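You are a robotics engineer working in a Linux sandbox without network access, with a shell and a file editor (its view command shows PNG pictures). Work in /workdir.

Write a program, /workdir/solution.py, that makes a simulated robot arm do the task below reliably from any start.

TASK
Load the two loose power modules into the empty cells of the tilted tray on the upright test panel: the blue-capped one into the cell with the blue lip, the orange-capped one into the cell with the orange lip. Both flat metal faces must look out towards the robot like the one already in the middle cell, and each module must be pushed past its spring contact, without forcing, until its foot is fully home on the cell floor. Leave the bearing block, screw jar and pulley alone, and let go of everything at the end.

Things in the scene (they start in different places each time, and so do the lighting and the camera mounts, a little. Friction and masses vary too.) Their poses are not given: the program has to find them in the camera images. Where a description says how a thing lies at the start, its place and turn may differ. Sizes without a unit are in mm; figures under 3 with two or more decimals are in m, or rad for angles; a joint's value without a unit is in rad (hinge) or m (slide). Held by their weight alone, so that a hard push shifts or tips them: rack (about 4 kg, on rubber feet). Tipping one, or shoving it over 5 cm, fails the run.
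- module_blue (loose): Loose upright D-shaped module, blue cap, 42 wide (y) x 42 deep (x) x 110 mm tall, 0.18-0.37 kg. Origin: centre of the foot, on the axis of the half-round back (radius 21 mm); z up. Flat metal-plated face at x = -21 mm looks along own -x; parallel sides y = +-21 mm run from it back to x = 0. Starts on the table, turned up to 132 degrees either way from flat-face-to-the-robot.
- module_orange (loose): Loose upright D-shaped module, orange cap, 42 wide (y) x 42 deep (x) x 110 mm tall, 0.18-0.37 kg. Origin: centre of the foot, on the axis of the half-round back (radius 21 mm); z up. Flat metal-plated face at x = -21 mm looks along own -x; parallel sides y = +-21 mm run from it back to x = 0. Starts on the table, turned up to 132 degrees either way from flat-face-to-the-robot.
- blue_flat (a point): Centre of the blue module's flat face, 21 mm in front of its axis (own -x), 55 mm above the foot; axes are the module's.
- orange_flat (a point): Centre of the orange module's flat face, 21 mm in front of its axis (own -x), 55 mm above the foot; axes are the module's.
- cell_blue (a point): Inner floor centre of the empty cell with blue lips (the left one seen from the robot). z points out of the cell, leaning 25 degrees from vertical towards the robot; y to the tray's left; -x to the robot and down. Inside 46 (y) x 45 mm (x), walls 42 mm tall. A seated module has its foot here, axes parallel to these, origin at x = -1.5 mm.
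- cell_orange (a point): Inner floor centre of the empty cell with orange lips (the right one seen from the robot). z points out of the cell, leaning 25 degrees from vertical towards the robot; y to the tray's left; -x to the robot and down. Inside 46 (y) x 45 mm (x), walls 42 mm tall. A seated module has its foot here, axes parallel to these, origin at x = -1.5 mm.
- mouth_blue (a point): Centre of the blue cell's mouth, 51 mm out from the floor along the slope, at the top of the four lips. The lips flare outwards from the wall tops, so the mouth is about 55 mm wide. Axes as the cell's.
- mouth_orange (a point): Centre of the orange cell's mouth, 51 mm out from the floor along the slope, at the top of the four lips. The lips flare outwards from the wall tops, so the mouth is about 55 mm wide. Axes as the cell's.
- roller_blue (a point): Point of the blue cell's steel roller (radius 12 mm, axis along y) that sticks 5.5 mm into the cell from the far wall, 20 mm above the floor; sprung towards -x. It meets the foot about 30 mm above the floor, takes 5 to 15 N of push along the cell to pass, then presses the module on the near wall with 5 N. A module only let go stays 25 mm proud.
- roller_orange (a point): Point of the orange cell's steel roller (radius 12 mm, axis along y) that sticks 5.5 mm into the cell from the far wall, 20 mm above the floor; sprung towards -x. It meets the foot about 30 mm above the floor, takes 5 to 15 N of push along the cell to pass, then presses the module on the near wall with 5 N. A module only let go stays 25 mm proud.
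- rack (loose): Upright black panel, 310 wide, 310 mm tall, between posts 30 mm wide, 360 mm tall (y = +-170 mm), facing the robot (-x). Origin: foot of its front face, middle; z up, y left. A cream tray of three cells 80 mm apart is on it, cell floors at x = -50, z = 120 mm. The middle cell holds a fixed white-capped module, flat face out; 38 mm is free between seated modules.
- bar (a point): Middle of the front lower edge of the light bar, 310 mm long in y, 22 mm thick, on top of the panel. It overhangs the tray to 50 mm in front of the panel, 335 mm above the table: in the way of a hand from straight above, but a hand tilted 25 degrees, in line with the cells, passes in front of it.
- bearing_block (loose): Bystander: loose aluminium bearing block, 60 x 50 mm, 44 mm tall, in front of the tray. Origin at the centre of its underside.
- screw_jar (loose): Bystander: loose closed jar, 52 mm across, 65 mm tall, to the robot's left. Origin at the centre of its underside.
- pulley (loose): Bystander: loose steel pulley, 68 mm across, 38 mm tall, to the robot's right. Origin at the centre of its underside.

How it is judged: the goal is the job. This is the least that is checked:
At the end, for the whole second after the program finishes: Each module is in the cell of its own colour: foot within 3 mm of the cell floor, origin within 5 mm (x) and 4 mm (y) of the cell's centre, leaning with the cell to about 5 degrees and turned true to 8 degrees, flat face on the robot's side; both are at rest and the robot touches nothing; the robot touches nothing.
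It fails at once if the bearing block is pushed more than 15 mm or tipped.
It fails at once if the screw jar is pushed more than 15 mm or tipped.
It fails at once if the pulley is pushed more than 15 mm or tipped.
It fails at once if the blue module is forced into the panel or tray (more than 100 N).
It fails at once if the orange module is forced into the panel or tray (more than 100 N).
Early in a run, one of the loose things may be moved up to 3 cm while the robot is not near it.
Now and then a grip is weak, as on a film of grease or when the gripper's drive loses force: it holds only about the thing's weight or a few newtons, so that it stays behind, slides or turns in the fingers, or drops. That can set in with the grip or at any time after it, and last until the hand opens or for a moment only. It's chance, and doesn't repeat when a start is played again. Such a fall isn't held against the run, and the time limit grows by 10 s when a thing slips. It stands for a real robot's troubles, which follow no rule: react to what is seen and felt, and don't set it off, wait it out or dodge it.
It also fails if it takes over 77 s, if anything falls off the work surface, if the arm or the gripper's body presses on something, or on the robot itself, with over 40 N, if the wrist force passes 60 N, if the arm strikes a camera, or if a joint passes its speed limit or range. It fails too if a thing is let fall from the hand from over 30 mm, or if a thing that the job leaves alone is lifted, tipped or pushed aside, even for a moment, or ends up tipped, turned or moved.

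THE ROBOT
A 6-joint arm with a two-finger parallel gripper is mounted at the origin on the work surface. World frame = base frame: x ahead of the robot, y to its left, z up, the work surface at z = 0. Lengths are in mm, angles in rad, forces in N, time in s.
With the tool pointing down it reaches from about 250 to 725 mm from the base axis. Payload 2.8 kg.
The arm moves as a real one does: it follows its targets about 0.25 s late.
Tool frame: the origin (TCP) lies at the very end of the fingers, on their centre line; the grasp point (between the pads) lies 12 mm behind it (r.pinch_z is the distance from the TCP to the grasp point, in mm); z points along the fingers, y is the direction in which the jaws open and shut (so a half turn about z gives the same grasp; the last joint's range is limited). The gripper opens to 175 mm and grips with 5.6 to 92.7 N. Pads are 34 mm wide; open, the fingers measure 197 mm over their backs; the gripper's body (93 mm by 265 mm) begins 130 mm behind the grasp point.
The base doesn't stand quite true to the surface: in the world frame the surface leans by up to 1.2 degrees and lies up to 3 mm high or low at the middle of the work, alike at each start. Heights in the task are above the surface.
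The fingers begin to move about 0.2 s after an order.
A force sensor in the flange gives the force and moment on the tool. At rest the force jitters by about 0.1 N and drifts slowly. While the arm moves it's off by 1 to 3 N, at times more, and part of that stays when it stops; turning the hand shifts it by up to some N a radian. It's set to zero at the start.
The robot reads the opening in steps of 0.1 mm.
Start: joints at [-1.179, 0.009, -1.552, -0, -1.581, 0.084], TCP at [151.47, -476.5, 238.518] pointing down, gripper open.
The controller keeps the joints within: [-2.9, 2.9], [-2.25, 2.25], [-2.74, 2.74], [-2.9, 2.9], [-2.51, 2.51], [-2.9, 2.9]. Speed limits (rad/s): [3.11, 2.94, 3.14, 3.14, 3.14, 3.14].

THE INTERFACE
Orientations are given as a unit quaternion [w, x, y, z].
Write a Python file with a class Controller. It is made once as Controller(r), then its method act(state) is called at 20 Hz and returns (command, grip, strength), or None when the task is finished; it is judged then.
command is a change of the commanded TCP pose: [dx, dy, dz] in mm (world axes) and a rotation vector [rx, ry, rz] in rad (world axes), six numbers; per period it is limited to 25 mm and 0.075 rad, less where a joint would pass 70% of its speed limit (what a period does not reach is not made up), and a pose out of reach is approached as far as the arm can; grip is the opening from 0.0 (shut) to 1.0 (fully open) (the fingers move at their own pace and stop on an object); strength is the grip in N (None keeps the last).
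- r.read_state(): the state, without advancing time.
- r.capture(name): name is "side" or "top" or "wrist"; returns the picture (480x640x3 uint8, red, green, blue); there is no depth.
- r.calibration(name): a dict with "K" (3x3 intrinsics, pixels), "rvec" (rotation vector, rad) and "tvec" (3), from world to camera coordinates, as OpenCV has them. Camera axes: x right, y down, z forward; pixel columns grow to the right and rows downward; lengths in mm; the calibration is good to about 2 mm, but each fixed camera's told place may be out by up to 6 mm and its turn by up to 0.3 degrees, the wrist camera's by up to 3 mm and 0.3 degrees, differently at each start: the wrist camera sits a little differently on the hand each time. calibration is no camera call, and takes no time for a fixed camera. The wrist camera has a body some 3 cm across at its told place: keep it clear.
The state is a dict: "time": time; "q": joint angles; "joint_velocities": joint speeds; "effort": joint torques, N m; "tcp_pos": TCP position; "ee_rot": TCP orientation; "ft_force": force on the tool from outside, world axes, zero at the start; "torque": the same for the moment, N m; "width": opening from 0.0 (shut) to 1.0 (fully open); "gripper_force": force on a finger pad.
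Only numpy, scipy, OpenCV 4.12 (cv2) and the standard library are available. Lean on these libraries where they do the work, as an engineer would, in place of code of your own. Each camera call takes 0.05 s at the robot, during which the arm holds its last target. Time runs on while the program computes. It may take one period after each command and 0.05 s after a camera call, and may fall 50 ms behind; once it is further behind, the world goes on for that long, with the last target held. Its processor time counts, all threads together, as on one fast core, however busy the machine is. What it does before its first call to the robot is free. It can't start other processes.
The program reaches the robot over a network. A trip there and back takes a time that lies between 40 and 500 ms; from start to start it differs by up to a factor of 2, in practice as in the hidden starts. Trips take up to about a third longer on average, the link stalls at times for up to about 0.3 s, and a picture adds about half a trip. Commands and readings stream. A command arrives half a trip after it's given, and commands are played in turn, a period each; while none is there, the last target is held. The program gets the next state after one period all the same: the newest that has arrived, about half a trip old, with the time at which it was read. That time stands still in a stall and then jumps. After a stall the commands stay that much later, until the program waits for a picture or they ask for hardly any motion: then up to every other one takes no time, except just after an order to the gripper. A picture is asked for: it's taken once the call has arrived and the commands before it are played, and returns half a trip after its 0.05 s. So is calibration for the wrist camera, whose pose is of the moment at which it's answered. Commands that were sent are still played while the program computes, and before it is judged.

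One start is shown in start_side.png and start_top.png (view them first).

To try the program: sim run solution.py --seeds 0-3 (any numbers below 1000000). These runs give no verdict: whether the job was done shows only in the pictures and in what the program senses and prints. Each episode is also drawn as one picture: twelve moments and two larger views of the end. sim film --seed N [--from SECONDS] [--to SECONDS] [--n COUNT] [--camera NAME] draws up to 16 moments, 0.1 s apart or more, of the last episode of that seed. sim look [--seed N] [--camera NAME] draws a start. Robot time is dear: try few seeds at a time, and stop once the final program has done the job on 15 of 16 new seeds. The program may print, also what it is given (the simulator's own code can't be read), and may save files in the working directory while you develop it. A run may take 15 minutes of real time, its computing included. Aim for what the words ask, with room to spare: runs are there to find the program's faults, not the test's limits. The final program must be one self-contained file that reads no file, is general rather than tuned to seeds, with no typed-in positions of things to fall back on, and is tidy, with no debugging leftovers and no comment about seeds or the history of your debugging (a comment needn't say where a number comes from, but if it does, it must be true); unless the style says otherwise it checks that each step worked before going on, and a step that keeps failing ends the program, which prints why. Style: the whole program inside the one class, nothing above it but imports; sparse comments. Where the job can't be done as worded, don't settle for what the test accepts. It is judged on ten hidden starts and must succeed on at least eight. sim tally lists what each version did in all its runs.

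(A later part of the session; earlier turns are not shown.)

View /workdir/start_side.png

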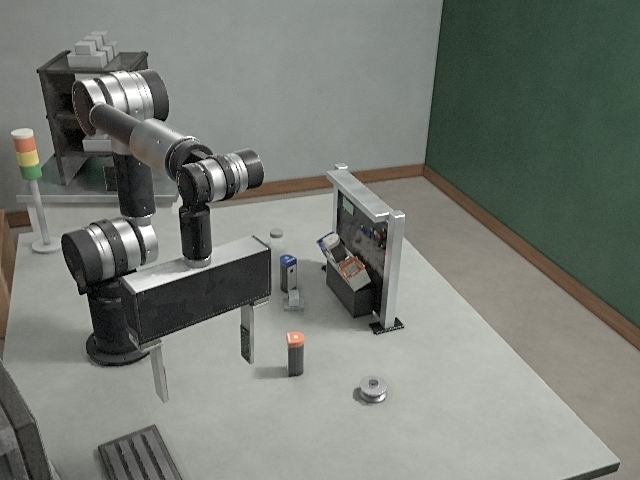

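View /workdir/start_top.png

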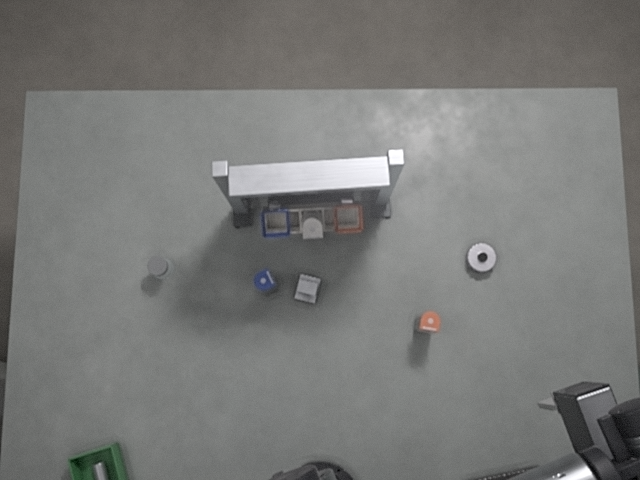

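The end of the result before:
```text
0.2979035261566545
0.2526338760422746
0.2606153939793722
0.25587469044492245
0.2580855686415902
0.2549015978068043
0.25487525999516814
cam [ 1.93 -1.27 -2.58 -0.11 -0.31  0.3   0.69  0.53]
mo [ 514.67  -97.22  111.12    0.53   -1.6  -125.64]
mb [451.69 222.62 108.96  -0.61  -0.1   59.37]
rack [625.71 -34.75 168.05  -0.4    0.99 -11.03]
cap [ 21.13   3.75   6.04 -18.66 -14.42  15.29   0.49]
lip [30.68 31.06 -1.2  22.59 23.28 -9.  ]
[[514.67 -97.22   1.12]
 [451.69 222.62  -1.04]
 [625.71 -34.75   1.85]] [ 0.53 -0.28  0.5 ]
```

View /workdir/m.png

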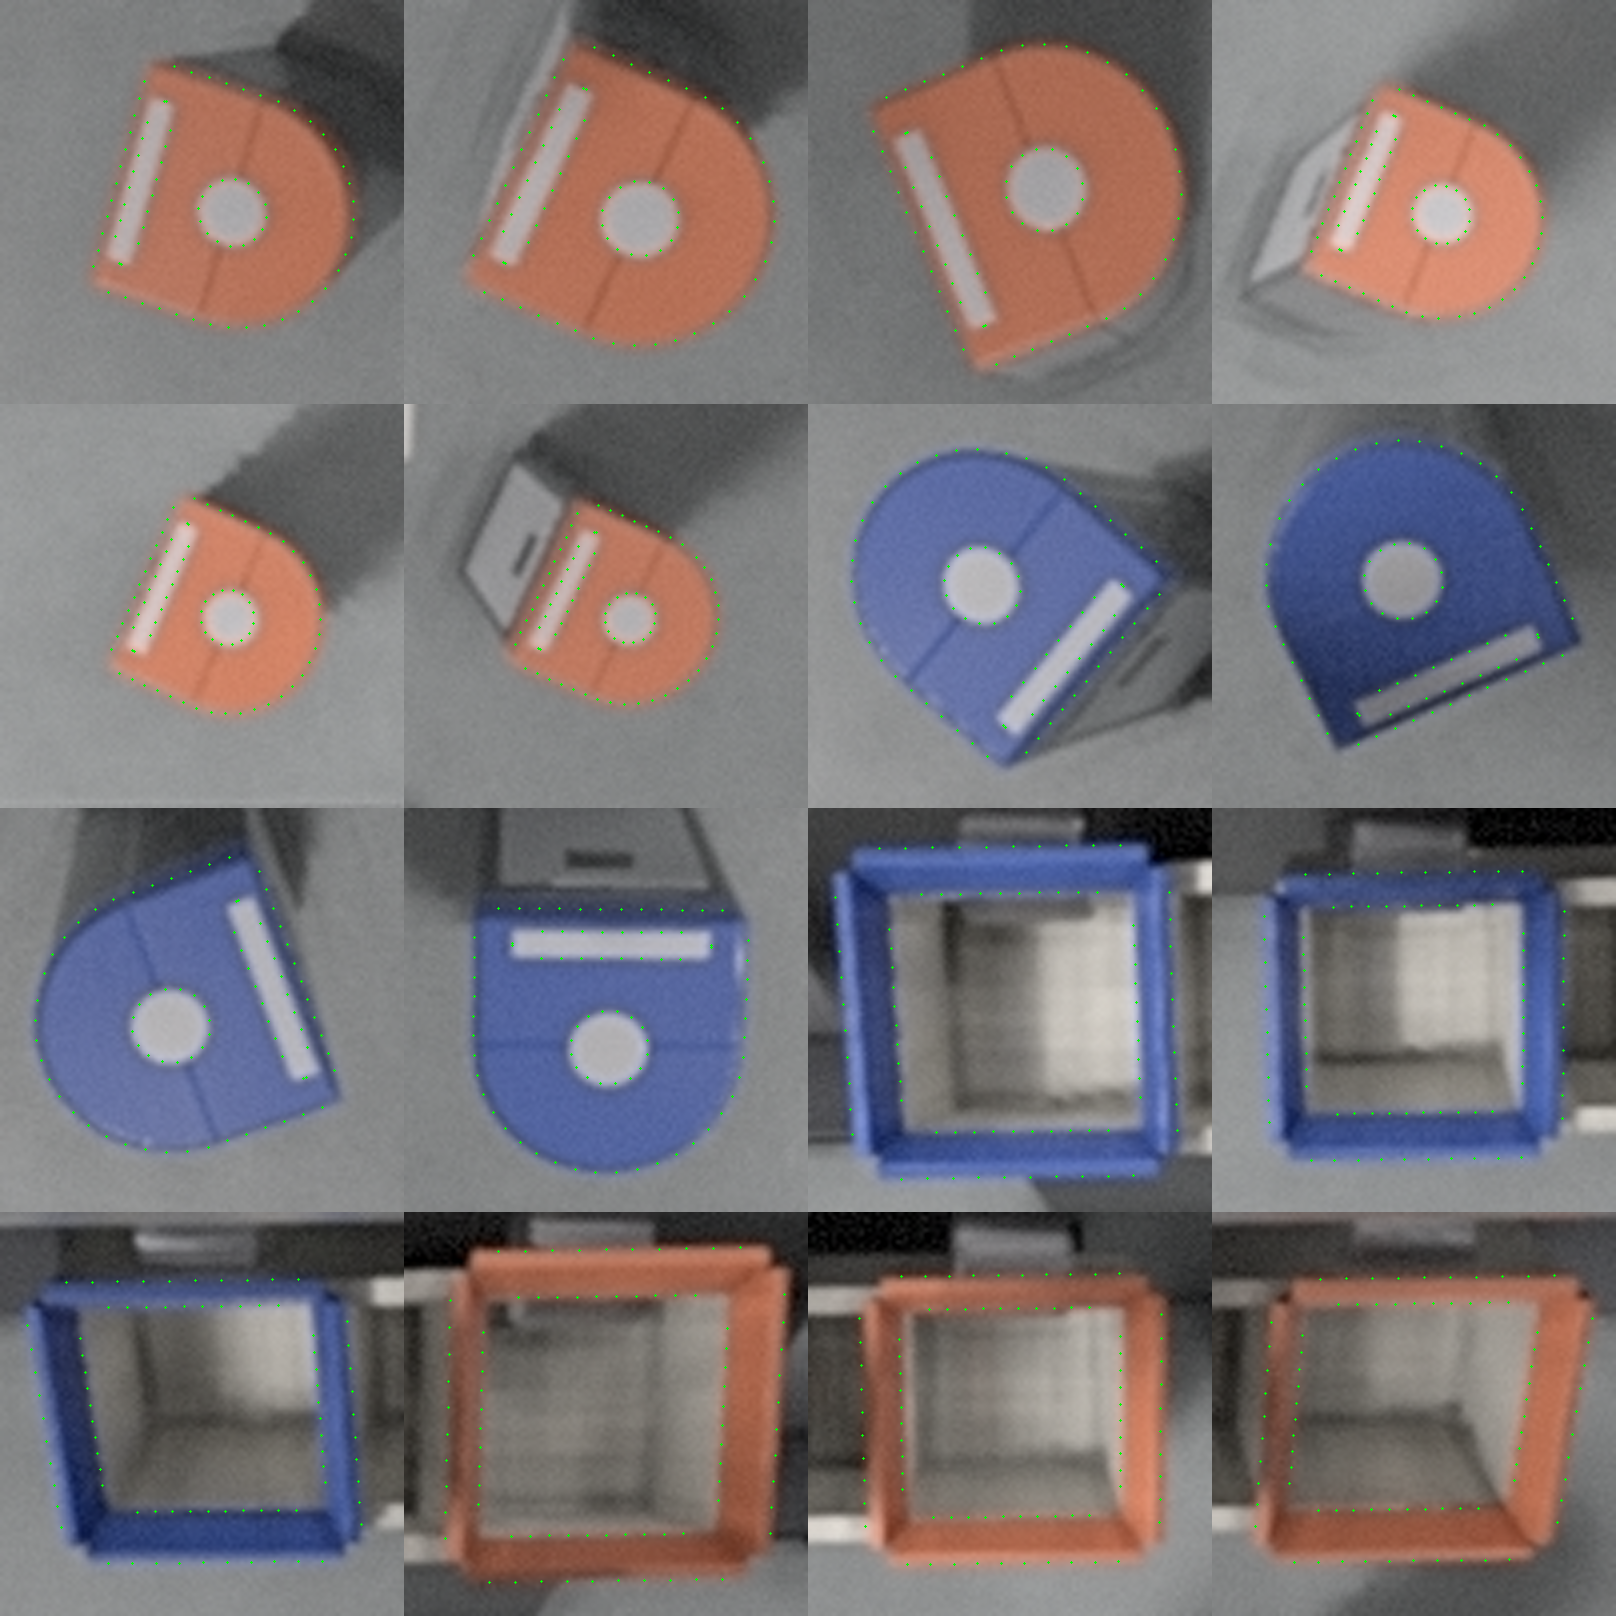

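```bash
cd /workdir; cat > solution.py <<'E'
import cv2
import numpy as np
from scipy.ndimage import map_coordinates
from scipy.optimize import least_squares
from scipy.spatial.transform import Rotation


class Controller:
    """Loads the blue and the orange power module into their cells.

    Frames are 4x4 matrices in mm. A module's frame is at the top of its cap. The tray's
    frame is on the floor of the middle cell. Steps are generators that yield commands.
    """

    class Failed(Exception):
        pass

    DT = 0.05
    STROKE = 175.0
    HEIGHT, RADIUS = 110.0, 21.0
    LEAN = np.radians(25)
    MOUTH = 51.0
    CELL_Y = {"blue": 80.0, "orange": -80.0}
    CHROMA = {"blue": (-0.6, -0.4, 1.0), "orange": (1.0, -0.4, -0.6)}
    DOWN = np.diag([1.0, -1.0, -1.0, 1.0])
    BITE = 33.0  # fingertips below the cap: they stay above the tallest bystander
    TRAVEL = 240.0  # TCP height at which the gripper's body is above the rack
    GRIP = 50.0
    SEAT_FORCE = 24.0
    ATTEMPTS = 5
    JOINT_RANGE = np.array([2.9, 2.25, 2.74, 2.9, 2.51, 2.9])
    # Centre and half size in the tool frame: body, camera, fingers.
    HAND = np.array([[[0, 0, -197], [47, 133, 56]],
                     [[81, -11, -243], [18, 18, 18]],
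                     [[0, 0, -71], [17, 54, 71]]], float)

    def __init__(self, r):
        self.r = r
        self.opening, self.strength = self.STROKE, self.GRIP
        self.seated = []
        self.steps = self.run()

    def act(self, state):
        self.state = state
        try:
            return next(self.steps), self.opening / self.STROKE, self.strength
        except StopIteration:
            print("Both modules are seated.")
        except self.Failed as reason:
            print("Stopped:", reason)
        return None

    # ---- the job ----

    def run(self):
        self.target = self.home = self.tcp()
        self.mount = np.linalg.inv(self.home) @ self.camera_frame(self.r.calibration("wrist"))
        self.lens = self.r.calibration("wrist")["K"]
        self.overview = self.look("top")
        self.tray = self.spot_tray(self.overview)
        caps = {colour: self.spot_cap(self.overview, colour) for colour in self.CELL_Y}
        order = sorted(caps, key=lambda c: caps[c][1, 3])
        self.opening = 84.0
        yield from self.move(self.viewpoint(0.0))
        self.measure_tray(self.look())
        for colour in order:
            yield from self.load(colour, caps[colour])

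    def load(self, colour, cap):
        for _ in range(self.ATTEMPTS):
            cap, turn = yield from self.approach(colour, cap)
            held = yield from self.pick(colour, cap, turn)
            if held is None:
                continue
            if turn:
                cap = yield from self.park(held, cap)
                continue
            yield from self.rise()
            view = self.viewpoint(self.CELL_Y[colour])
            yield from self.move(self.level(view), view)
            picture = self.look()
            now = self.in_hand(picture, colour, held)
            if now is None or self.slipped(held, now):
                raise self.Failed("slip")
            self.measure_tray(picture)
            yield from self.insert(colour, now)
            self.seated.append(colour)
            return
        raise self.Failed(f"the {colour} module was not loaded in {self.ATTEMPTS} attempts")

    def approach(self, colour, cap):
        """Hovers over a standing module; returns its frame and the hand's turn from it."""
        yield from self.rise()
        hand = self.frame(cap[:3, 3], self.heading(self.tray)) @ self.DOWN
        turn = self.choose_turn(cap)
        hand = self.at_height(self.grasp(cap, turn), self.TRAVEL)
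        yield from self.move(self.level(self.target), hand)
        cap = self.find_cap(self.look(), colour, cap, 55, 180, (30, 30, 3, 0.3, 0.3, 30))
        if cap is None:
            raise self.Failed("not seen")
        turn = self.choose_turn(cap)
        hand = self.grasp(cap, turn)
        yield from self.move(self.at_height(hand, self.TRAVEL), self.raised(hand, self.BITE + 20))
        cap = self.find_cap(self.look(), colour, cap, 35, 20, (30, 30, 3, 0.3, 0.3, 30))
        if cap is None:
            raise self.Failed("not seen")
        return cap, turn

    def pick(self, colour, cap, turn):
        """Grips a standing module and lifts it a little; returns its frame in the tool's."""
        hand = self.grasp(cap, turn)
        yield from self.move(self.raised(hand, self.BITE + 15), hand, speed=160)
        yield from self.jaws(0.0)
        held = self.in_hand(self.look(), colour, np.linalg.inv(hand) @ cap)
        if held is not None:
            yield from self.move(self.raised(hand, 12), speed=100)
            now = self.in_hand(self.look(), colour, held)
            if now is not None and not self.slipped(held, now):
                return held
            yield from self.move(hand, speed=100)
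        print(f"The grip on the {colour} module did not hold.")
        yield from self.jaws(84.0)
        return None

    def park(self, held, cap):
        raise self.Failed("park")
        yield

    def insert(self, colour, held):
        cell = self.tray @ self.frame((-0.75, self.CELL_Y[colour], self.HEIGHT))
        home = cell @ np.linalg.inv(self.squared(held))
        yield from self.move(self.shifted(home, (-45, 0, 70)), self.shifted(home, (0, 0, 66)),
                             self.shifted(home, (0, 0, self.MOUTH + 6)), speed=200)
        yield from self.push(home)
        print("held", self.in_hand(self.look(), colour, held)[:3, 3], held[:3, 3])
        yield from self.jaws(62.0)
        cap = self.find_cap(self.look(), colour, cell, 20, 10, (10, 10, 20, 0.3, 0.3, 5))
        print("seated", (np.linalg.inv(cell) @ cap)[:3, 3])
        yield from self.move(self.shifted(self.target, (0, 0, 55)), self.viewpoint(self.CELL_Y[colour]), wait=False)
        self.opening = 84.0

    def push(self, home):
        """Feeds the hand down the cell, giving way sideways, until the floor pushes back."""
        axes = self.tray[:3, :3]
        zero = yield from self.tare()
        offset = axes.T @ (self.target[:3, 3] - home[:3, 3])
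        firm = 0
        for _ in range(int(9 / self.DT)):
            force = axes.T @ (self.state["ft_force"] - zero)
            left = axes[:, 2] @ (self.state["tcp_pos"] - home[:3, 3])
            self.note = (force.round(1), offset.round(2), round(left, 2))
            firm = firm + 1 if force[2] > self.SEAT_FORCE else 0
            if firm >= 4 or left < -6:
                break
            side = np.sign(force[:2]) * np.maximum(np.abs(force[:2]) - 4, 0)
            offset[:2] += np.clip(0.012 * side, -0.25, 0.25)
            pace = np.interp(offset[2], (3, 9), (4, 22))
            offset[2] -= self.DT * pace * np.clip((self.SEAT_FORCE + 4 - force[2]) / 14, -0.5, 1)
            yield self.step(self.shifted(home, offset))
        self.note = None
        print("push", firm, offset, left, force)
        return firm >= 4

    # ---- planning ----

    def viewpoint(self, y):
        """In front of the tray, with the wrist camera looking down into the cells."""
        return self.tray @ self.frame((-90, y, 174)) @ self.DOWN

    def grasp(self, cap, turn):
        upright = self.frame(cap[:3, 3], self.heading(cap))
        return upright @ self.frame((0 if turn % np.pi else -7, 0, -self.BITE), turn) @ self.DOWN

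    def choose_turn(self, cap):
        """No turn is the grip that loads the module; the others only serve to move it."""
        for turn in (0.0, np.pi / 2, -np.pi / 2, np.pi):
            hand = self.grasp(cap, turn)
            room = min(self.clearance(self.raised(hand, z)) for z in (0, 60, 120))
            print("turn", turn, room, self.joints(hand))
            if room > 12 and self.joints(hand) is not None:
                return turn
        raise self.Failed("no way to grip the module clear of the rack")

    def clearance(self, hand):
        """Least distance between the hand and the rack."""
        def block(frame, *spans):
            axes = [np.linspace(a, b, int((b - a) / 12) + 2) for a, b in spans]
            return self.apply(frame, np.stack(np.meshgrid(*axes), -1).reshape(-1, 3))

        rack = self.tray @ self.frame(pitch=self.LEAN) @ self.frame((50, 0, -120))
        points = [block(rack, (-50, 0), (-155, 155), (335, 357)),
                  block(rack, (-20, 0), (-185, 185), (0, 360)),
                  block(self.tray, (-31, 31), (-111, 111), (0, self.MOUTH))]
        for y in [0.0] + [self.CELL_Y[colour] for colour in self.seated]:
            points.append(block(self.tray, (-23, 20), (y - 21, y + 21), (self.MOUTH, self.HEIGHT)))
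        points = self.apply(np.linalg.inv(hand), np.vstack(points))
        return min(np.linalg.norm(np.maximum(np.abs(points - centre) - half, 0), axis=1).min()
                   for centre, half in self.HAND)

    def joints(self, hand):
        """Joint angles for a TCP frame, or None if it is out of the joints' range."""
        def error(q):
            tool = (self.frame((0, 0, 289), q[0]) @ self.frame((0, 8.7, 0), pitch=q[1])
                    @ self.frame((0, 0, 351.4), pitch=-q[2]) @ self.frame((0, 0, 495.3), q[3])
                    @ self.frame((0, -50.4, 0), pitch=-q[4]) @ self.frame(yaw=q[5] + np.pi)
                    @ self.frame((0, 0, 406.9)))
            return ((tool - hand)[:3] * (300, 300, 300, 1)).ravel()

        bearing = np.arctan2(hand[1, 3], hand[0, 3])
        guess = (bearing, 0, -1.55, 0, -1.58, bearing - self.coordinates(hand)[3])
        fit = least_squares(error, guess, method="lm", xtol=1e-4)
        return fit.x if fit.cost < 1 and np.all(np.abs(fit.x) < self.JOINT_RANGE - 0.07) else None

    # ---- seeing ----

    def look(self, name="wrist"):
        image = self.r.capture(name).astype(np.float32)
        self.state = self.r.read_state()
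        grey = np.median(image[::6, ::6].reshape(-1, 3), axis=0)
        image *= grey.mean() / grey
        if name == "wrist":
            lens, camera = self.lens, self.tcp() @ self.mount
        else:
            told = self.r.calibration(name)
            lens, camera = told["K"], self.camera_frame(told)
        picture = {colour: cv2.GaussianBlur(image @ np.float32(mix), (0, 0), 0.7)
                   for colour, mix in self.CHROMA.items()}
        picture.update(grey=image.mean(axis=2), eye=camera[:3, 3], hand=self.tcp(),
                       projection=lens @ np.linalg.inv(camera)[:3])
        return picture

    def flatten(self, picture, channel, plane, reach, step):
        """The picture on a frame's xy plane: x along the columns, origin in the middle."""
        n = int(reach / step)
        grid = np.array([[step, 0, -n * step], [0, step, -n * step], [0, 0, 0], [0, 0, 1]])
        return cv2.warpPerspective(picture[channel], picture["projection"] @ plane @ grid,
                                   (2 * n + 1,) * 2, flags=cv2.INTER_LINEAR | cv2.WARP_INVERSE_MAP)

    @staticmethod
    def correlate(flat, template):
        template = cv2.GaussianBlur(np.float32(template), (0, 0), 0.9)
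        score = cv2.matchTemplate(flat, template, cv2.TM_CCOEFF_NORMED)
        return np.pad(score, len(template) // 2)

    @staticmethod
    def peak(score, step):
        _, best, _, place = cv2.minMaxLoc(score)
        return best, (np.array(place) - len(score) // 2) * step

    def spot_tray(self, picture):
        """Finds a blue and an orange ring, a tray's width apart, in the top picture."""
        step = 2.0
        plane = self.frame((*picture["eye"][:2], 120 + self.MOUTH * np.cos(self.LEAN)))
        x, y = np.abs(np.mgrid[-38:39:step, -38:39:step])[::-1]
        ring = (x < 29) & (y < 31) & ((x > 21) | (y > 23))
        scores = {colour: self.correlate(self.flatten(picture, colour, plane, 500, step), ring)
                  for colour in self.CELL_Y}
        found = []
        for yaw in np.radians(np.arange(-30, 31, 1.5)):
            across = np.array([np.sin(yaw), -np.cos(yaw)]) / step
            pair = [np.roll(scores[c], np.rint(across * y).astype(int), (1, 0))
                    for c, y in self.CELL_Y.items()]
            found.append((*self.peak(np.minimum(*pair), step), yaw))
        score, place, yaw = max(found, key=lambda f: f[0])
        print("tray score", score)
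        if score < 0.35:
            raise self.Failed("the tray is not in the top picture")
        return plane @ self.frame((*place, 0), yaw, -self.LEAN) @ self.frame((0, 0, -self.MOUTH))

    def spot_cap(self, picture, colour):
        """Finds a standing module in the top picture, leaving out the tray."""
        step = 2.0
        plane = self.frame((*picture["eye"][:2], self.HEIGHT))
        flat = self.flatten(picture, colour, plane, 500, step)
        blobs = cv2.blur(flat, (15, 15)) - cv2.dilate(cv2.erode(flat, np.ones((27, 27))), np.ones((27, 27)))
        for _ in range(4):
            _, place = self.peak(blobs, step)
            cv2.circle(blobs, np.rint(place / step + len(blobs) // 2).astype(int), 22, 0, -1)
            score, cap = self.match_cap(picture, colour, plane @ self.frame((*place, 0)), 12, 180)
            print("cap score", score)
            if score > 0.8:
                return cap
        return None

    def match_cap(self, picture, colour, guess, reach, turn):
        """Best match of a cap within a reach (mm) and a turn (degrees) of a guess."""
        step = 1.0
        flat = self.flatten(picture, colour, guess, reach + 32, step)
        v, u = np.mgrid[-32:33:step, -32:33:step]
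        found = []
        for yaw in np.radians(np.arange(-turn, turn + 1, 5)):
            x, y = u * np.cos(yaw) + v * np.sin(yaw), np.abs(v * np.cos(yaw) - u * np.sin(yaw))
            outline = (x > -self.RADIUS) & (np.hypot(np.maximum(x, 0), y) < self.RADIUS)
            marks = (np.hypot(x, y) < 6) | ((np.abs(x + 16.5) < 2.1) & (y < 15.3))
            found.append((*self.peak(self.correlate(flat, outline & ~marks), step), yaw))
        score, place, yaw = max(found, key=lambda f: f[0])
        return score, guess @ self.frame((*place, 0), yaw)

    def find_cap(self, picture, colour, guess, reach, turn, spread):
        score, cap = self.match_cap(picture, colour, guess, reach, turn)
        print("match", round(score, 2))
        if score < 0.55:
            return None
        eye = self.apply(np.linalg.inv(cap), picture["eye"])
        return self.fit(picture, {colour: self.cap_edges(eye)}, cap, spread)

    def in_hand(self, picture, colour, held):
        """The gripped module's frame in the tool's, or None if it is not there."""
        if abs(self.state["width"] * self.STROKE - 2 * self.RADIUS) > 5:
            return None
        cap = self.find_cap(picture, colour, picture["hand"] @ held, 20, 10, (10, 10, 15, 8, 8, 5))
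        return None if cap is None else np.linalg.inv(picture["hand"]) @ cap

    def slipped(self, before, after):
        change = np.linalg.inv(before) @ after
        turned = Rotation.from_matrix(change[:3, :3]).magnitude()
        print("change", change[:3, 3].round(2), np.degrees(Rotation.from_matrix(change[:3, :3]).as_rotvec()).round(1),
              "held", after[:3, 3].round(2), np.degrees(Rotation.from_matrix((after @ self.DOWN)[:3, :3]).as_rotvec()).round(1))
        return np.linalg.norm(change[:3, 3]) > 4 or turned > np.radians(5)

    def squared(self, held):
        return self.frame(held[:3, 3]) @ self.DOWN

    def measure_tray(self, picture):
        """Refines the tray's frame on the lips of its empty cells."""
        empty = [colour for colour in self.CELL_Y if colour not in self.seated]
        mouth = self.tray @ self.frame((0, 0, self.MOUTH))
        x, y = np.abs(np.mgrid[-38:39, -38:39])[::-1]
        ring = (x < 30.7) & (y < 31.1) & ((x > 22) | (y > 22.5))
        cells = [self.flatten(picture, c, mouth @ self.frame((0, self.CELL_Y[c], 0)), 88, 1.0) for c in empty]
        _, place = self.peak(sum(self.correlate(cell, ring) for cell in cells), 1.0)
        edges = {c: np.vstack([self.rectangle((0, self.CELL_Y[c], -1.2), 30.7, 31.1, 10),
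                               self.rectangle((0, self.CELL_Y[c], -9), 22.6, 23.2, 10, True)]) for c in empty}
        guess = mouth @ self.frame((*place, 0))
        upright = guess @ self.frame(pitch=self.LEAN)
        lean = self.frame(pitch=-self.LEAN)
        edges = {c: np.hstack([self.apply(lean, e[:, :3]), self.apply(lean, e[:, 3:])]) for c, e in edges.items()}
        spread = (10, 10, 5, 0.05, 0.05, 5) if len(empty) == 2 else (10, 10, 0.2, 0.05, 0.05, 0.1)
        upright = self.fit(picture, edges, upright, spread)
        if upright is None:
            raise self.Failed("the lips of the cells are not where the tray was seen")
        old = self.tray
        self.tray = upright @ lean @ self.frame((0, 0, -self.MOUTH))
        print("tray", self.tray[:3, 3].round(1), np.degrees(self.heading(self.tray)).round(2), (np.linalg.inv(old) @ self.tray)[:3, 3].round(1))

    def fit(self, picture, edges, guess, spread):
        """Fits model edges to colour edges; spread is the doubt in the guess (mm, degrees).

        Each row of edges is a point and a direction that has the colour on its left.
        """
        model = np.vstack(list(edges.values()))
        parts = np.cumsum([len(e) for e in edges.values()])[:-1]

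        def pose(x):
            change = np.eye(4)
            change[:3, :3] = Rotation.from_rotvec(np.radians(x[3:])).as_matrix()
            change[:3, 3] = x[:3]
            return guess @ change

        def project(x, points):
            pixels = self.apply(picture["projection"] @ pose(x), points)
            return pixels[:, :2] / pixels[:, 2:]

        x = np.zeros(6)
        for reach in (7, 5, 3, 2.5):
            at = project(x, model[:, :3])
            along = project(x, model[:, :3] + 0.1 * model[:, 3:]) - at
            out = along[:, ::-1] * (-1, 1) / np.linalg.norm(along, axis=1, keepdims=True)
            s = np.arange(-reach - 0.5, reach + 0.6, 0.25)
            lines = np.split(at[:, None] + out[:, None] * s[:, None], parts)
            values = np.vstack([map_coordinates(picture[c], line.T[::-1], order=1).T
                                for c, line in zip(edges, lines)])
            drop, s = values[:, :-4] - values[:, 4:], s[2:-2]
            weight = np.maximum(drop - 0.5 * drop.max(axis=1, keepdims=True), 0)
            weight *= np.abs(s - s[drop.argmax(axis=1), None]) < 2
            seen = at + out * (weight @ s / (weight.sum(axis=1) + 1e-9))[:, None]
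            clear = drop.max(axis=1) > 3

            def misses(x):
                return ((project(x, model[:, :3]) - seen) * out).sum(axis=1) * clear

            x = least_squares(lambda x: np.r_[misses(x), 0.5 * x / spread], x,
                              loss="soft_l1", f_scale=0.4, max_nfev=8).x
        print("fit", np.mean(clear & (np.abs(misses(x)) < 1)).round(2), np.median(np.abs(misses(x))).round(2))
        return pose(x) if np.mean(clear & (np.abs(misses(x)) < 1)) > 0.6 else None

    def cap_edges(self, eye):
        """The cap's outline as seen from a point, its white dot and its white bar."""
        def arc(radius, start, stop, n):
            a, sense = np.linspace(start, stop, n), np.sign(stop - start)
            return np.c_[radius * np.cos(a), radius * np.sin(a), 0 * a,
                         -sense * np.sin(a), sense * np.cos(a), 0 * a]

        square = self.rectangle((0, 0, 0), 21.1, 21.1, 12)
        outline = np.vstack([square[square[:, 0] < 0], arc(21.1, -np.pi / 2, np.pi / 2, 20)])
        facing = (np.cross(outline[:, 3:], (0, 0, 1)) * (eye - outline[:, :3])).sum(axis=1) > 0
        outline[facing, 2] = -3.8
        bar = self.rectangle((-16.5, 0, 0), 2.1, 15.3, 6, True)
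        return np.vstack([outline, np.vstack([bar, arc(6.0, 6.0, 0.0, 16)]) + (0, 0, 0.5, 0, 0, 0)])

    @staticmethod
    def rectangle(centre, half_x, half_y, n, hole=False):
        rows = [(a * half_x - b * t * half_x, b * half_y + a * t * half_y, 0, -b, a, 0)
                for a, b in ((1, 0), (0, 1), (-1, 0), (0, -1)) for t in np.linspace(-0.75, 0.75, n)]
        rows = np.array(rows, float)
        return np.hstack([rows[:, :3] + centre, -rows[:, 3:] if hole else rows[:, 3:]])

    # ---- moving ----

    def step(self, hand):
        turn = Rotation.from_matrix(hand[:3, :3] @ self.target[:3, :3].T).as_rotvec()
        command = np.r_[hand[:3, 3] - self.target[:3, 3], turn]
        self.target = hand
        return command

    def move(self, *hands, speed=330.0, wait=True):
        """Passes through TCP frames, easing in and out."""
        path = np.array([self.coordinates(hand) for hand in (self.target, *hands)])
        legs = np.diff(path, axis=0)
        spans = np.maximum(np.linalg.norm(legs[:, :3], axis=1) / speed,
                           np.linalg.norm(legs[:, 3:], axis=1) / 1.25)
        marks = np.r_[0, np.cumsum(spans + 1e-6)]
        pace = np.convolve(np.ones(int(marks[-1] / self.DT) + 1), np.ones(5))
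        for t in np.cumsum(pace) / pace.sum() * marks[-1]:
            point = [np.interp(t, marks, column) for column in path.T]
            yield self.step(self.frame(point[:3], *point[3:]) @ self.DOWN)
        if wait:
            yield from self.settle()

    def settle(self):
        for _ in range(int(3 / self.DT)):
            yield np.zeros(6)
            error = np.linalg.inv(self.target) @ self.tcp()
            if (np.linalg.norm(error[:3, 3]) < 2.5 and np.abs(error[:3, :3] - np.eye(3)).max() < 0.01
                    and np.abs(self.state["joint_velocities"]).max() < 0.02):
                return
        raise self.Failed("the arm did not reach its target")

    def rise(self):
        if self.target[2, 3] < self.TRAVEL - 10:
            yield from self.move(self.at_height(self.target, self.TRAVEL), wait=False)

    def jaws(self, opening):
        """Orders an opening and waits until the fingers are there or stand on something."""
        self.opening = opening
        widths = []
        for _ in range(int(3 / self.DT)):
            yield np.zeros(6)
            widths.append(self.state["width"] * self.STROKE)
            stopped = len(widths) > 4 and np.ptp(widths[-4:]) < 0.25 and widths[-1] < widths[0] - 3
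            if abs(widths[-1] - opening) < 1.5 or stopped:
                return

    def tare(self):
        readings = []
        for _ in range(3):
            yield np.zeros(6)
            readings.append(self.state["ft_force"])
        return np.mean(readings, axis=0)

    # ---- frames ----

    @staticmethod
    def frame(place=(0, 0, 0), yaw=0.0, pitch=0.0, roll=0.0):
        frame = np.eye(4)
        frame[:3, :3] = Rotation.from_euler("ZYX", (yaw, pitch, roll)).as_matrix()
        frame[:3, 3] = place
        return frame

    @staticmethod
    def apply(frame, points):
        return points @ frame[:3, :3].T + frame[:3, 3]

    @staticmethod
    def heading(frame):
        return np.arctan2(frame[1, 0], frame[0, 0])

    @staticmethod
    def camera_frame(told):
        frame = np.eye(4)
        frame[:3, :3] = cv2.Rodrigues(np.asarray(told["rvec"], float))[0]
        frame[:3, 3] = np.ravel(told["tvec"])
        return np.linalg.inv(frame)

    def tcp(self):
        frame = self.frame(self.state["tcp_pos"])
        frame[:3, :3] = Rotation.from_quat(self.state["ee_rot"], scalar_first=True).as_matrix()
        return frame

    def coordinates(self, hand):
        """Place, yaw, pitch and roll, with the yaw unwound as the last joint needs it."""
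        yaw, pitch, roll = Rotation.from_matrix((hand @ self.DOWN)[:3, :3]).as_euler("ZYX")
        bearing = np.arctan2(hand[1, 3], hand[0, 3]) + 0.1
        return np.r_[hand[:3, 3], np.unwrap([bearing, yaw])[1], pitch, roll]

    def level(self, hand):
        return self.frame(hand[:3, 3], self.heading(hand)) @ self.DOWN

    def raised(self, hand, by):
        return self.frame((0, 0, by)) @ hand

    def at_height(self, hand, height):
        return self.raised(hand, height - hand[2, 3])

    def shifted(self, hand, offset):
        """Moved along the tray's axes."""
        return self.frame(self.tray[:3, :3] @ offset) @ hand
E
cat > devtail.py <<'E'


import pickle as _pk, builtins as _b, os as _os
_Base=Controller
_now=[0.0]; _out=[]
def print(*a):
    t=f"{_now[0]:5.1f} "+" ".join(str(x) for x in a); _out.append(t); _b.print(t)
np.set_printoptions(suppress=True,precision=2,linewidth=160)
class _R:
    def __init__(s,r): s.r=r; s.shots=[]; s.pinch_z=r.pinch_z
    def capture(s,n):
        im=s.r.capture(n); s.shots.append((n,im,s.r.read_state())); return im
    def calibration(s,n):
        c=s.r.calibration(n); s.cal=getattr(s,'cal',{}); s.cal.setdefault(n,c); return c
    def read_state(s): return s.r.read_state()
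class Controller(_Base):
    def __init__(s,r):
        super().__init__(_R(r)); s.log=[]; s.note=None
    def act(s,st):
        _now[0]=st['time']
        try: c=super().act(st)
        except Exception:
            import traceback; print(traceback.format_exc()); c=None
        s.log.append((dict(st),s.note,s.target.copy(),s.opening))
        if c is None or st['time']>76 and not hasattr(s,'dumped'):
            s.dumped=1
            tag=f"{abs(s.r.cal['top']['tvec'][0]*1000):.0f}"
            _pk.dump((s.log,s.r.shots,s.r.cal,_out),open(f'd/run_{tag}.pk','wb')); print('saved',tag)
        return c
E
cat > offtop.py <<'E'
import cv2,numpy as np,pickle,time
import solution
from solution import Controller
log,shots=pickle.load(open('d/probe.pk','rb'))
class Rr:
    def capture(s,n): return s.im
    def read_state(s): return log[0]
    def calibration(s,n): return shots[0][2]
r=Rr();c=Controller(r)
for s in range(40):
    o=[];solution.print=lambda *a:o.append(round(a[-1],2))
    r.im=cv2.imread(f'tops/{s}.png')[...,::-1];t=time.time();p=c.look('top');T=c.spot_tray(p);caps=[c.spot_cap(p,k) for k in c.CELL_Y];t=time.time()-t
    c.tray=T;oo=list(o);solution.print=lambda *a:0
    print(s,oo,T[:2,3].round(),round(np.degrees(c.heading(T))),[(k[:2,3].round(),round(np.degrees(c.heading(k))),round(c.choose_turn(k),1)) for k in caps if k is not None],round(t,2))
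E
python3 offtop.py
```

```text
Traceback (most recent call last):
  File "/workdir/offtop.py", line 14, in <module>
    print(s,oo,T[:2,3].round(),round(np.degrees(c.heading(T))),[(k[:2,3].round(),round(np.degrees(c.heading(k))),round(c.choose_turn(k),1)) for k in caps if k is not None],round(t,2))
                                                                                                                       ~~~~~~~~~~~~~^^^
  File "/workdir/solution.py", line 182, in choose_turn
    raise self.Failed("no way to grip the module clear of the rack")
solution.Controller.Failed: no way to grip the module clear of the rack
```

```bash
cd /workdir; sed -i 's/solution.print=lambda \*a:0/solution.print=print;print(T,caps)/' offtop.py; python3 offtop.py 2>&1 | head -40
```

```text
[[ 8.86502787e-01  2.07911691e-01 -4.13383039e-01  6.53212700e+02]
 [-1.88431984e-01  9.78147601e-01  8.78672774e-02 -3.76554879e+01]
 [ 4.22618262e-01  6.93889390e-18  9.06307787e-01  1.20000000e+02]
 [ 0.00000000e+00  0.00000000e+00  0.00000000e+00  1.00000000e+00]] [array([[  0.5       ,  -0.8660254 ,   0.        , 447.13016461],
       [  0.8660254 ,   0.5       ,   0.        , 211.82574325],
       [  0.        ,   0.        ,   1.        , 110.        ],
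       [  0.        ,   0.        ,   0.        ,   1.        ]]), array([[ -0.57357644,   0.81915204,   0.        , 518.13016461],
       [ -0.81915204,  -0.57357644,   0.        , -96.17425675],
       [  0.        ,   0.        ,   1.        , 110.        ],
       [  0.        ,   0.        ,   0.        ,   1.        ]])]
turn 0.0 109.89021155572294 [ 5.19660435e-01  4.89087803e-02 -1.84247247e+00  4.10543635e-15
 -1.25021140e+00 -5.27537116e-01]
turn 0.0 0.0 [-9.27346689e-02  1.62454055e-01 -1.71999144e+00 -2.62350927e-16
 -1.25914716e+00  2.08892690e+00]
turn 1.5707963267948966 0.0 [-1.04316307e-01  1.54373112e-01 -1.72902272e+00 -1.18993681e-15
 -1.25819683e+00  5.06548931e-01]
turn -1.5707963267948966 0.0 [-1.04316307e-01  1.54373112e-01 -1.72902272e+00 -1.37656376e-15
 -1.25819683e+00 -2.63504372e+00]
turn 3.141592653589793 0.0 [-9.27346689e-02  1.62454055e-01 -1.71999144e+00 -1.21531683e-15
 -1.25914716e+00 -1.05266576e+00]
Traceback (most recent call last):
  File "/workdir/offtop.py", line 14, in <module>
    print(s,oo,T[:2,3].round(),round(np.degrees(c.heading(T))),[(k[:2,3].round(),round(np.degrees(c.heading(k))),round(c.choose_turn(k),1)) for k in caps if k is not None],round(t,2))
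                                                                                                                       ~~~~~~~~~~~~~^^^
  File "/workdir/solution.py", line 182, in choose_turn
    raise self.Failed("no way to grip the module clear of the rack")
solution.Controller.Failed: no way to grip the module clear of the rack
```

```bash
cd /workdir; python3 - <<'E'
import re
s=open('solution.py').read()
a=s.index("    def grasp(self, cap, turn):");b=s.index("    def clearance(self")
s=s[:a]+'''    def grasp(self, cap, grip):
        turn, lean = np.radians(grip)
        pinch = self.frame((0 if turn % np.pi else -7, 0, 12 - self.BITE), turn, lean)
        return self.frame(cap[:3, 3], self.heading(cap)) @ pinch @ self.frame((0, 0, -12)) @ self.DOWN

    def choose_grip(self, cap):
        """A turn and a lean of the hand. Only DIRECT can load a module; the rest just move it."""
        for lean in (0, -25, 25):
            for turn in (0, 90, -90, 180):
                hand = self.grasp(cap, (turn, lean))
                room = min(self.clearance(self.raised(hand, z)) for z in (0, 60, 120))
                if room > 12 and self.joints(hand) is not None:
                    return turn, lean
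        raise self.Failed("no way to grip the module clear of the rack")

'''+s[b:]
a=s.index("    def load(self");b=s.index("    def insert(self")
s=s[:a]+'''    def load(self, colour, cap):
        for _ in range(self.ATTEMPTS):
            cap, grip = yield from self.approach(colour, cap)
            held = yield from self.pick(colour, cap, grip)
            if held is None:
                continue
            yield from self.rise()
            if grip != self.DIRECT:
                cap = yield from self.park(colour, held)
                continue
            view = self.viewpoint(self.CELL_Y[colour])
            yield from self.move(self.level(view), view)
            picture = self.look()
            now = self.in_hand(picture, colour, held)
            if now is None or self.slipped(held, now):
                raise self.Failed("slip")
            self.measure_tray(picture)
            yield from self.insert(colour, now)
            self.seated.append(colour)
            return
        raise self.Failed(f"the {colour} module was not loaded in {self.ATTEMPTS} attempts")

    def approach(self, colour, cap):
        """Hovers over a standing module; returns its frame and the grip to take it with."""
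        yield from self.rise()
        hand = self.level(self.at_height(self.grasp(cap, self.choose_grip(cap)), self.TRAVEL))
        yield from self.move(self.level(self.target), hand)
        cap = self.find_cap(self.look(), colour, cap, 55, 180, (30, 30, 3, 0.3, 0.3, 30))
        if cap is None:
            raise self.Failed("not seen")
        grip = self.choose_grip(cap)
        print("grip", grip, cap[:3, 3], np.degrees(self.heading(cap)))
        hand = self.grasp(cap, grip)
        yield from self.move(self.at_height(hand, self.TRAVEL), self.raised(hand, self.BITE + 25))
        cap = self.find_cap(self.look(), colour, cap, 35, 20, (30, 30, 3, 0.3, 0.3, 30))
        if cap is None:
            raise self.Failed("not seen")
        print("cap", cap[:3, 3], np.degrees(self.heading(cap)))
        return cap, grip

    def pick(self, colour, cap, grip):
        """Grips a standing module and lifts it a little; returns its frame in the tool's."""
        hand = self.grasp(cap, grip)
        yield from self.move(self.raised(hand, self.BITE + 15), hand, speed=160)
        yield from self.jaws(0.0)
        held = self.in_hand(self.look(), colour, np.linalg.inv(hand) @ cap)
        if held is not None:
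            yield from self.move(self.raised(hand, 12), speed=100)
            now = self.in_hand(self.look(), colour, held)
            if now is not None and not self.slipped(held, now):
                return held
            yield from self.move(hand, speed=100)
        print(f"The grip on the {colour} module did not hold.")
        yield from self.jaws(84.0)
        return None

    def park(self, colour, held):
        """Stands the module on a free spot, facing the robot; returns its frame there."""
        place = self.free_spot()
        for yaw in np.radians((0, 60, -60)):
            cap = self.frame((*place, self.HEIGHT), self.heading(self.tray) + yaw)
            hand = cap @ np.linalg.inv(held)
            if self.joints(hand) is not None:
                break
        else:
            raise self.Failed("no way to set the module down")
        yield from self.move(self.at_height(hand, self.TRAVEL), self.raised(hand, 12))
        zero = yield from self.tare()
        for drop in np.arange(12, -10, -0.5):
            if self.state["ft_force"][2] - zero[2] > 6:
                break
            yield self.step(self.raised(hand, drop))
        print("down", drop, self.tcp()[2, 3] - hand[2, 3])
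        yield self.step(self.at_height(self.target, self.tcp()[2, 3]))
        yield from self.jaws(84.0)
        return cap

'''+s[b:]
s=s.replace('''    def grasp(self, cap, grip):''','''    def free_spot(self):
        """The nearest place on the table, well clear of the rack, that showed no edges at the start."""
        step = 2.5
        plane = self.frame((*self.overview["eye"][:2], 0))
        flat = cv2.GaussianBlur(self.flatten(self.overview, "grey", plane, 500, step), (0, 0), 1)
        edges = cv2.Canny(np.clip(flat, 0, 255).astype(np.uint8), 20, 40)
        room = cv2.distanceTransform(255 - edges, cv2.DIST_L2, 5).ravel() * step
        places = np.indices(flat.shape)[::-1].reshape(2, -1).T * step - 500 + plane[:2, 3]
        facing = self.heading(self.tray)
        ahead = (self.tray[:2, 3] - places) @ (np.cos(facing), np.sin(facing))
        usable = (ahead > 190) & (np.abs(np.linalg.norm(places, axis=1) - 410) < 100) & (places[:, 0] > 280)
        merit = 10 * np.minimum(room, 95) - np.linalg.norm(places - self.target[:2, 3], axis=1)
        best = np.argmax(np.where(usable, merit, -np.inf))
        print("spot", places[best], room[best])
        if room[best] < 60:
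            raise self.Failed("no free place to set the module down")
        return places[best]

    def grasp(self, cap, grip):''')
s=s.replace("    GRIP = 50.0\n","    DIRECT = (0, 0)\n    GRIP = 50.0\n")
s=s.replace('''        hand = self.frame(cap[:3, 3], self.heading(self.tray)) @ self.DOWN\n''','')
open('solution.py','w').write(s)
E
cat > offtop.py <<'E'
import cv2,numpy as np,pickle,time
import solution
from solution import Controller
log,shots=pickle.load(open('d/probe.pk','rb'))
class Rr:
    def capture(s,n): return s.im
    def read_state(s): return log[0]
    def calibration(s,n): return shots[0][2]
r=Rr();c=Controller(r)
for s in range(40):
    o=[];solution.print=lambda *a:o.append(round(float(a[-1]),2))
    r.im=cv2.imread(f'tops/{s}.png')[...,::-1];t=time.time();p=c.look('top');T=c.spot_tray(p);caps=[c.spot_cap(p,k) for k in c.CELL_Y];t=time.time()-t
    c.tray=T;c.overview=p;out=[]
    for k in caps:
        if k is None: out.append(None);continue
        c.target=k
        try:g=c.choose_grip(k)
        except Exception: g='NONE'
        out.append((k[:2,3].round(),round(np.degrees(c.heading(k))),g,c.free_spot().round()))
    print(s,o,T[:2,3].round(),round(np.degrees(c.heading(T))),str(out).replace('array',''),round(t,2))
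E
python3 offtop.py
```

```text
0 [0.73, 0.92, 0.91, 95.41, 95.38] [653. -38.] -12 [(([447., 212.]), 60, (0, 0), ([352., 286.])), (([518., -96.]), -125, (90, -25), ([ 412., -154.]))] 0.18
1 [0.74, 0.92, 0.91, 95.41, 95.41] [581.  45.] 10 [(([457.,  89.]), -30, (0, -25), ([339., 109.])), (([ 460., -239.]), 15, (0, 0), ([ 344., -269.]))] 0.17
2 [0.74, 0.92, 0.92, 95.87, 95.41] [641.  27.] -10 [(([499., 240.]), -115, (0, 0), ([387., 274.])), (([ 476., -176.]), -90, (90, 0), ([ 359., -144.]))] 0.18
3 [0.78, 0.92, 0.91, 95.45, 94.92] [676. -45.] 0 [(([443., 144.]), -85, (0, 0), ([409., 266.])), (([ 482., -205.]), 0, (0, 0), ([ 369., -149.]))] 0.18
4 [0.76, 0.91, 0.92, 95.41, 95.0] [649. -27.] -10 [(([488., 233.]), -85, (0, 0), ([372., 211.])), (([ 424., -176.]), 0, (0, 0), ([ 307., -186.]))] 0.2
5 [0.79, 0.91, 0.92, 94.96, 95.41] [630.  17.] -4 [(([ 469., -272.]), -125, (0, 0), ([ 354., -291.])), (([435., 220.]), -75, (0, 0), ([319., 201.]))] 0.19
6 [0.8, 0.92, 0.92, 94.98, 94.96] [628. -11.] -4 [(([ 448., -189.]), -45, (0, 0), ([377., -99.])), (([435., 203.]), 95, (0, 0), ([317., 224.]))] 0.19
7 [0.71, 0.92, 0.92, 95.95, 94.98] [589.  65.] -9 [(([445., 115.]), 70, (90, 0), ([387., 204.])), (([ 464., -213.]), -65, (0, 0), ([ 364., -134.]))] 0.19
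8 [0.78, 0.92, 0.91, 95.41, 95.38] [662. 113.] 4 [(([ 424., -220.]), -45, (0, 0), ([ 334., -306.])), (([432., 202.]), -60, (0, 0), ([314., 136.]))] 0.17
9 [0.75, 0.91, 0.92, 95.41, 94.96] [617. -20.] 7 [(([ 463., -118.]), 110, (90, 0), ([ 347., -146.])), (([444., 216.]), -115, (0, 0), ([332., 239.]))] 0.17
10 [0.75, 0.92, 0.91, 95.0, 94.98] [653. -67.] -10 [(([458., 301.]), 90, (0, 0), ([349., 306.])), (([ 443., -243.]), -45, (0, 0), ([ 364., -149.]))] 0.15
11 [0.76, 0.91, 0.92, 95.41, 95.45] [637. -47.] -10 [(([ 435., -194.]), -105, (0, 0), ([ 319., -166.])), (([520., 179.]), 0, (0, 0), ([392., 189.]))] 0.18
12 [0.72, 0.92, 0.91, 95.45, 95.41] [619.  38.] -7 [(([498., 275.]), -105, (0, 0), ([384., 256.])), (([ 405., -194.]), 5, (0, 0), ([ 297., -246.]))] 0.17
13 [0.76, 0.91, 0.91, 95.45, 95.41] [644. -13.] -6 [(([488., 269.]), -130, (90, 0), ([377., 286.])), (([ 453., -207.]), 80, (0, 0), ([ 339., -186.]))] 0.16
14 [0.74, 0.91, 0.91, 94.98, 95.49] [635.  14.] 7 [(([ 529., -159.]), 70, (0, 0), ([ 442., -249.])), (([513., 260.]), -115, (90, 0), ([384., 259.]))] 0.21
15 [0.69, 0.91, 0.92, 94.88, 95.0] [631. -12.] -12 [(([ 437., -275.]), -50, (0, 0), ([ 324., -334.])), (([454., 229.]), 90, (0, 0), ([454., 106.]))] 0.17
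16 [0.79, 0.92, 0.91, 95.0, 95.0] [588.  30.] -3 [(([448., 228.]), 100, (0, 0), ([332., 244.])), (([ 501., -222.]), 60, (0, 0), ([ 382., -204.]))] 0.17
17 [0.82, 0.92, 0.92, 95.41, 95.41] [632. -45.] -4 [(([ 430., -173.]), 35, (0, 0), ([354., -79.])), (([480.,  93.]), 25, (90, 0), ([452., 211.]))] 0.2
18 [0.74, 0.92, 0.92, 94.93, 94.98] [683. -36.] -12 [(([ 483., -162.]), 20, (0, 0), ([ 384., -229.])), (([506.,  99.]), 50, (0, 0), ([417., 171.]))] 0.16
19 [0.7, 0.92, 0.91, 95.0, 95.38] [585. 101.] -10 [(([ 395., -204.]), 5, (0, 0), ([ 282., -214.])), (([447., 272.]), -15, (0, 0), ([402., 161.]))] 0.18
20 [0.83, 0.91, 0.91, 95.41, 95.41] [602.  31.] 0 [(([ 450., -266.]), 125, (0, 0), ([ 354., -199.])), (([503., 223.]), -55, (0, 0), ([412., 139.]))] 0.19
21 [0.69, 0.91, 0.92, 95.47, 95.41] [661.   5.] -9 [(([ 480., -131.]), -100, (0, 0), ([322., -81.])), (([451., 196.]), 40, (0, 0), ([367., 296.]))] 0.21
22 [0.79, 0.91, 0.91, 95.38, 95.38] [586. -98.] 3 [(([ 446., -210.]), 90, (90, 0), ([ 329., -174.])), (([456., 128.]), -120, (90, 0), ([377., 226.]))] 0.21
23 [0.73, 0.91, 0.92, 94.93, 96.4] [667.  41.] -10 [(([543., 200.]), -75, (0, 0), ([424., 141.])), (([ 478., -191.]), -45, (0, 0), ([ 404., -291.]))] 0.23
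24 [0.8, 0.92, 0.92, 95.38, 95.45] [608. -12.] -2 [(([483., 189.]), -110, (90, 0), ([372., 224.])), (([ 416., -253.]), -30, (0, 0), ([ 397., -131.]))] 0.21
25 [0.74, 0.92, 0.91, 95.41, 94.88] [ 648. -108.] -2 [(([483., 176.]), 80, (0, 0), ([379.,  91.])), (([ 404., -288.]), 100, (0, 0), ([ 317., -389.]))] 0.19
26 [0.78, 0.92, 0.92, 95.0, 94.98] [666.  -8.] 3 [(([ 461., -252.]), -90, (0, 0), ([ 352., -276.])), (([437., 161.]), -40, (0, 0), ([357.,  74.]))] 0.18
27 [0.72, 0.92, 0.91, 95.45, 94.98] [664. -67.] -6 [(([460., 277.]), -80, (0, 0), ([442., 164.])), (([ 534., -215.]), -95, (90, -25), ([ 442., -129.]))] 0.19
28 [0.66, 0.92, 0.91, 94.93, 94.93] [641.  82.] -12 [(([400., 191.]), 115, (0, 0), ([294., 101.])), (([ 473., -217.]), 90, (0, 0), ([ 344., -281.]))] 0.19
29 [0.75, 0.92, 0.91, 94.98, 95.38] [564. -13.] -4 [(([419., 147.]), -25, (0, 0), ([322., 224.])), (([ 411., -296.]), 25, (0, 0), ([ 344., -181.]))] 0.19
30 [0.76, 0.92, 0.91, 95.41, 94.98] [570. -56.] 3 [(([ 437., -184.]), -105, (90, -25), ([ 322., -204.])), (([397., 241.]), 50, (0, 0), ([314., 144.]))] 0.18
31 [0.8, 0.92, 0.91, 95.45, 95.41] [640. -30.] -3 [(([493., 162.]), -90, (0, 0), ([374., 146.])), (([ 467., -226.]), 130, (0, 0), ([ 437., -114.]))] 0.19
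32 [0.81, 0.92, 0.91, 94.98, 95.0] [672.  48.] -3 [(([ 472., -136.]), 45, (0, 0), ([374., -66.])), (([539., 211.]), 15, (0, 0), ([422., 196.]))] 0.19
33 [0.8, 0.92, 0.91, 95.41, 95.41] [633.  -4.] -7 [(([510., 221.]), 10, (0, 0), ([399., 199.])), (([ 501., -194.]), -110, (90, 0), ([ 387., -219.]))] 0.18
34 [0.71, 0.91, 0.92, 94.88, 94.88] [618.  -9.] 2 [(([ 470., -179.]), 105, (0, 0), ([ 377., -264.])), (([461., 221.]), 45, (0, 0), ([384., 109.]))] 0.18
35 [0.74, 0.91, 0.92, 95.41, 95.0] [667. -27.] 10 [(([ 459., -317.]), 110, (0, 0), ([ 349., -344.])), (([445., 187.]), -90, (0, 0), ([332., 196.]))] 0.17
36 [0.74, 0.92, 0.91, 95.41, 95.49] [678.  49.] -4 [(([453., 207.]), 100, (0, 0), ([369.,  91.])), (([ 480., -237.]), -25, (0, 0), ([ 372., -349.]))] 0.15
37 [0.81, 0.92, 0.91, 95.41, 94.98] [614. -29.] 6 [(([467., 111.]), -120, (90, 0), ([354., 139.])), (([ 473., -226.]), 50, (0, 0), ([ 394., -136.]))] 0.2
38 [0.77, 0.91, 0.91, 94.88, 95.41] [610. -51.] 2 [(([ 463., -317.]), -10, (0, 0), ([ 334., -384.])), (([517., 169.]), -110, (90, 0), ([402., 144.]))] 0.22
39 [0.76, 0.91, 0.92, 95.41, 95.38] [610.  57.] -4 [(([ 477., -176.]), -75, (90, 0), ([ 387., -256.])), (([487., 168.]), 40, (-90, -25), ([379., 106.]))] 0.21
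```

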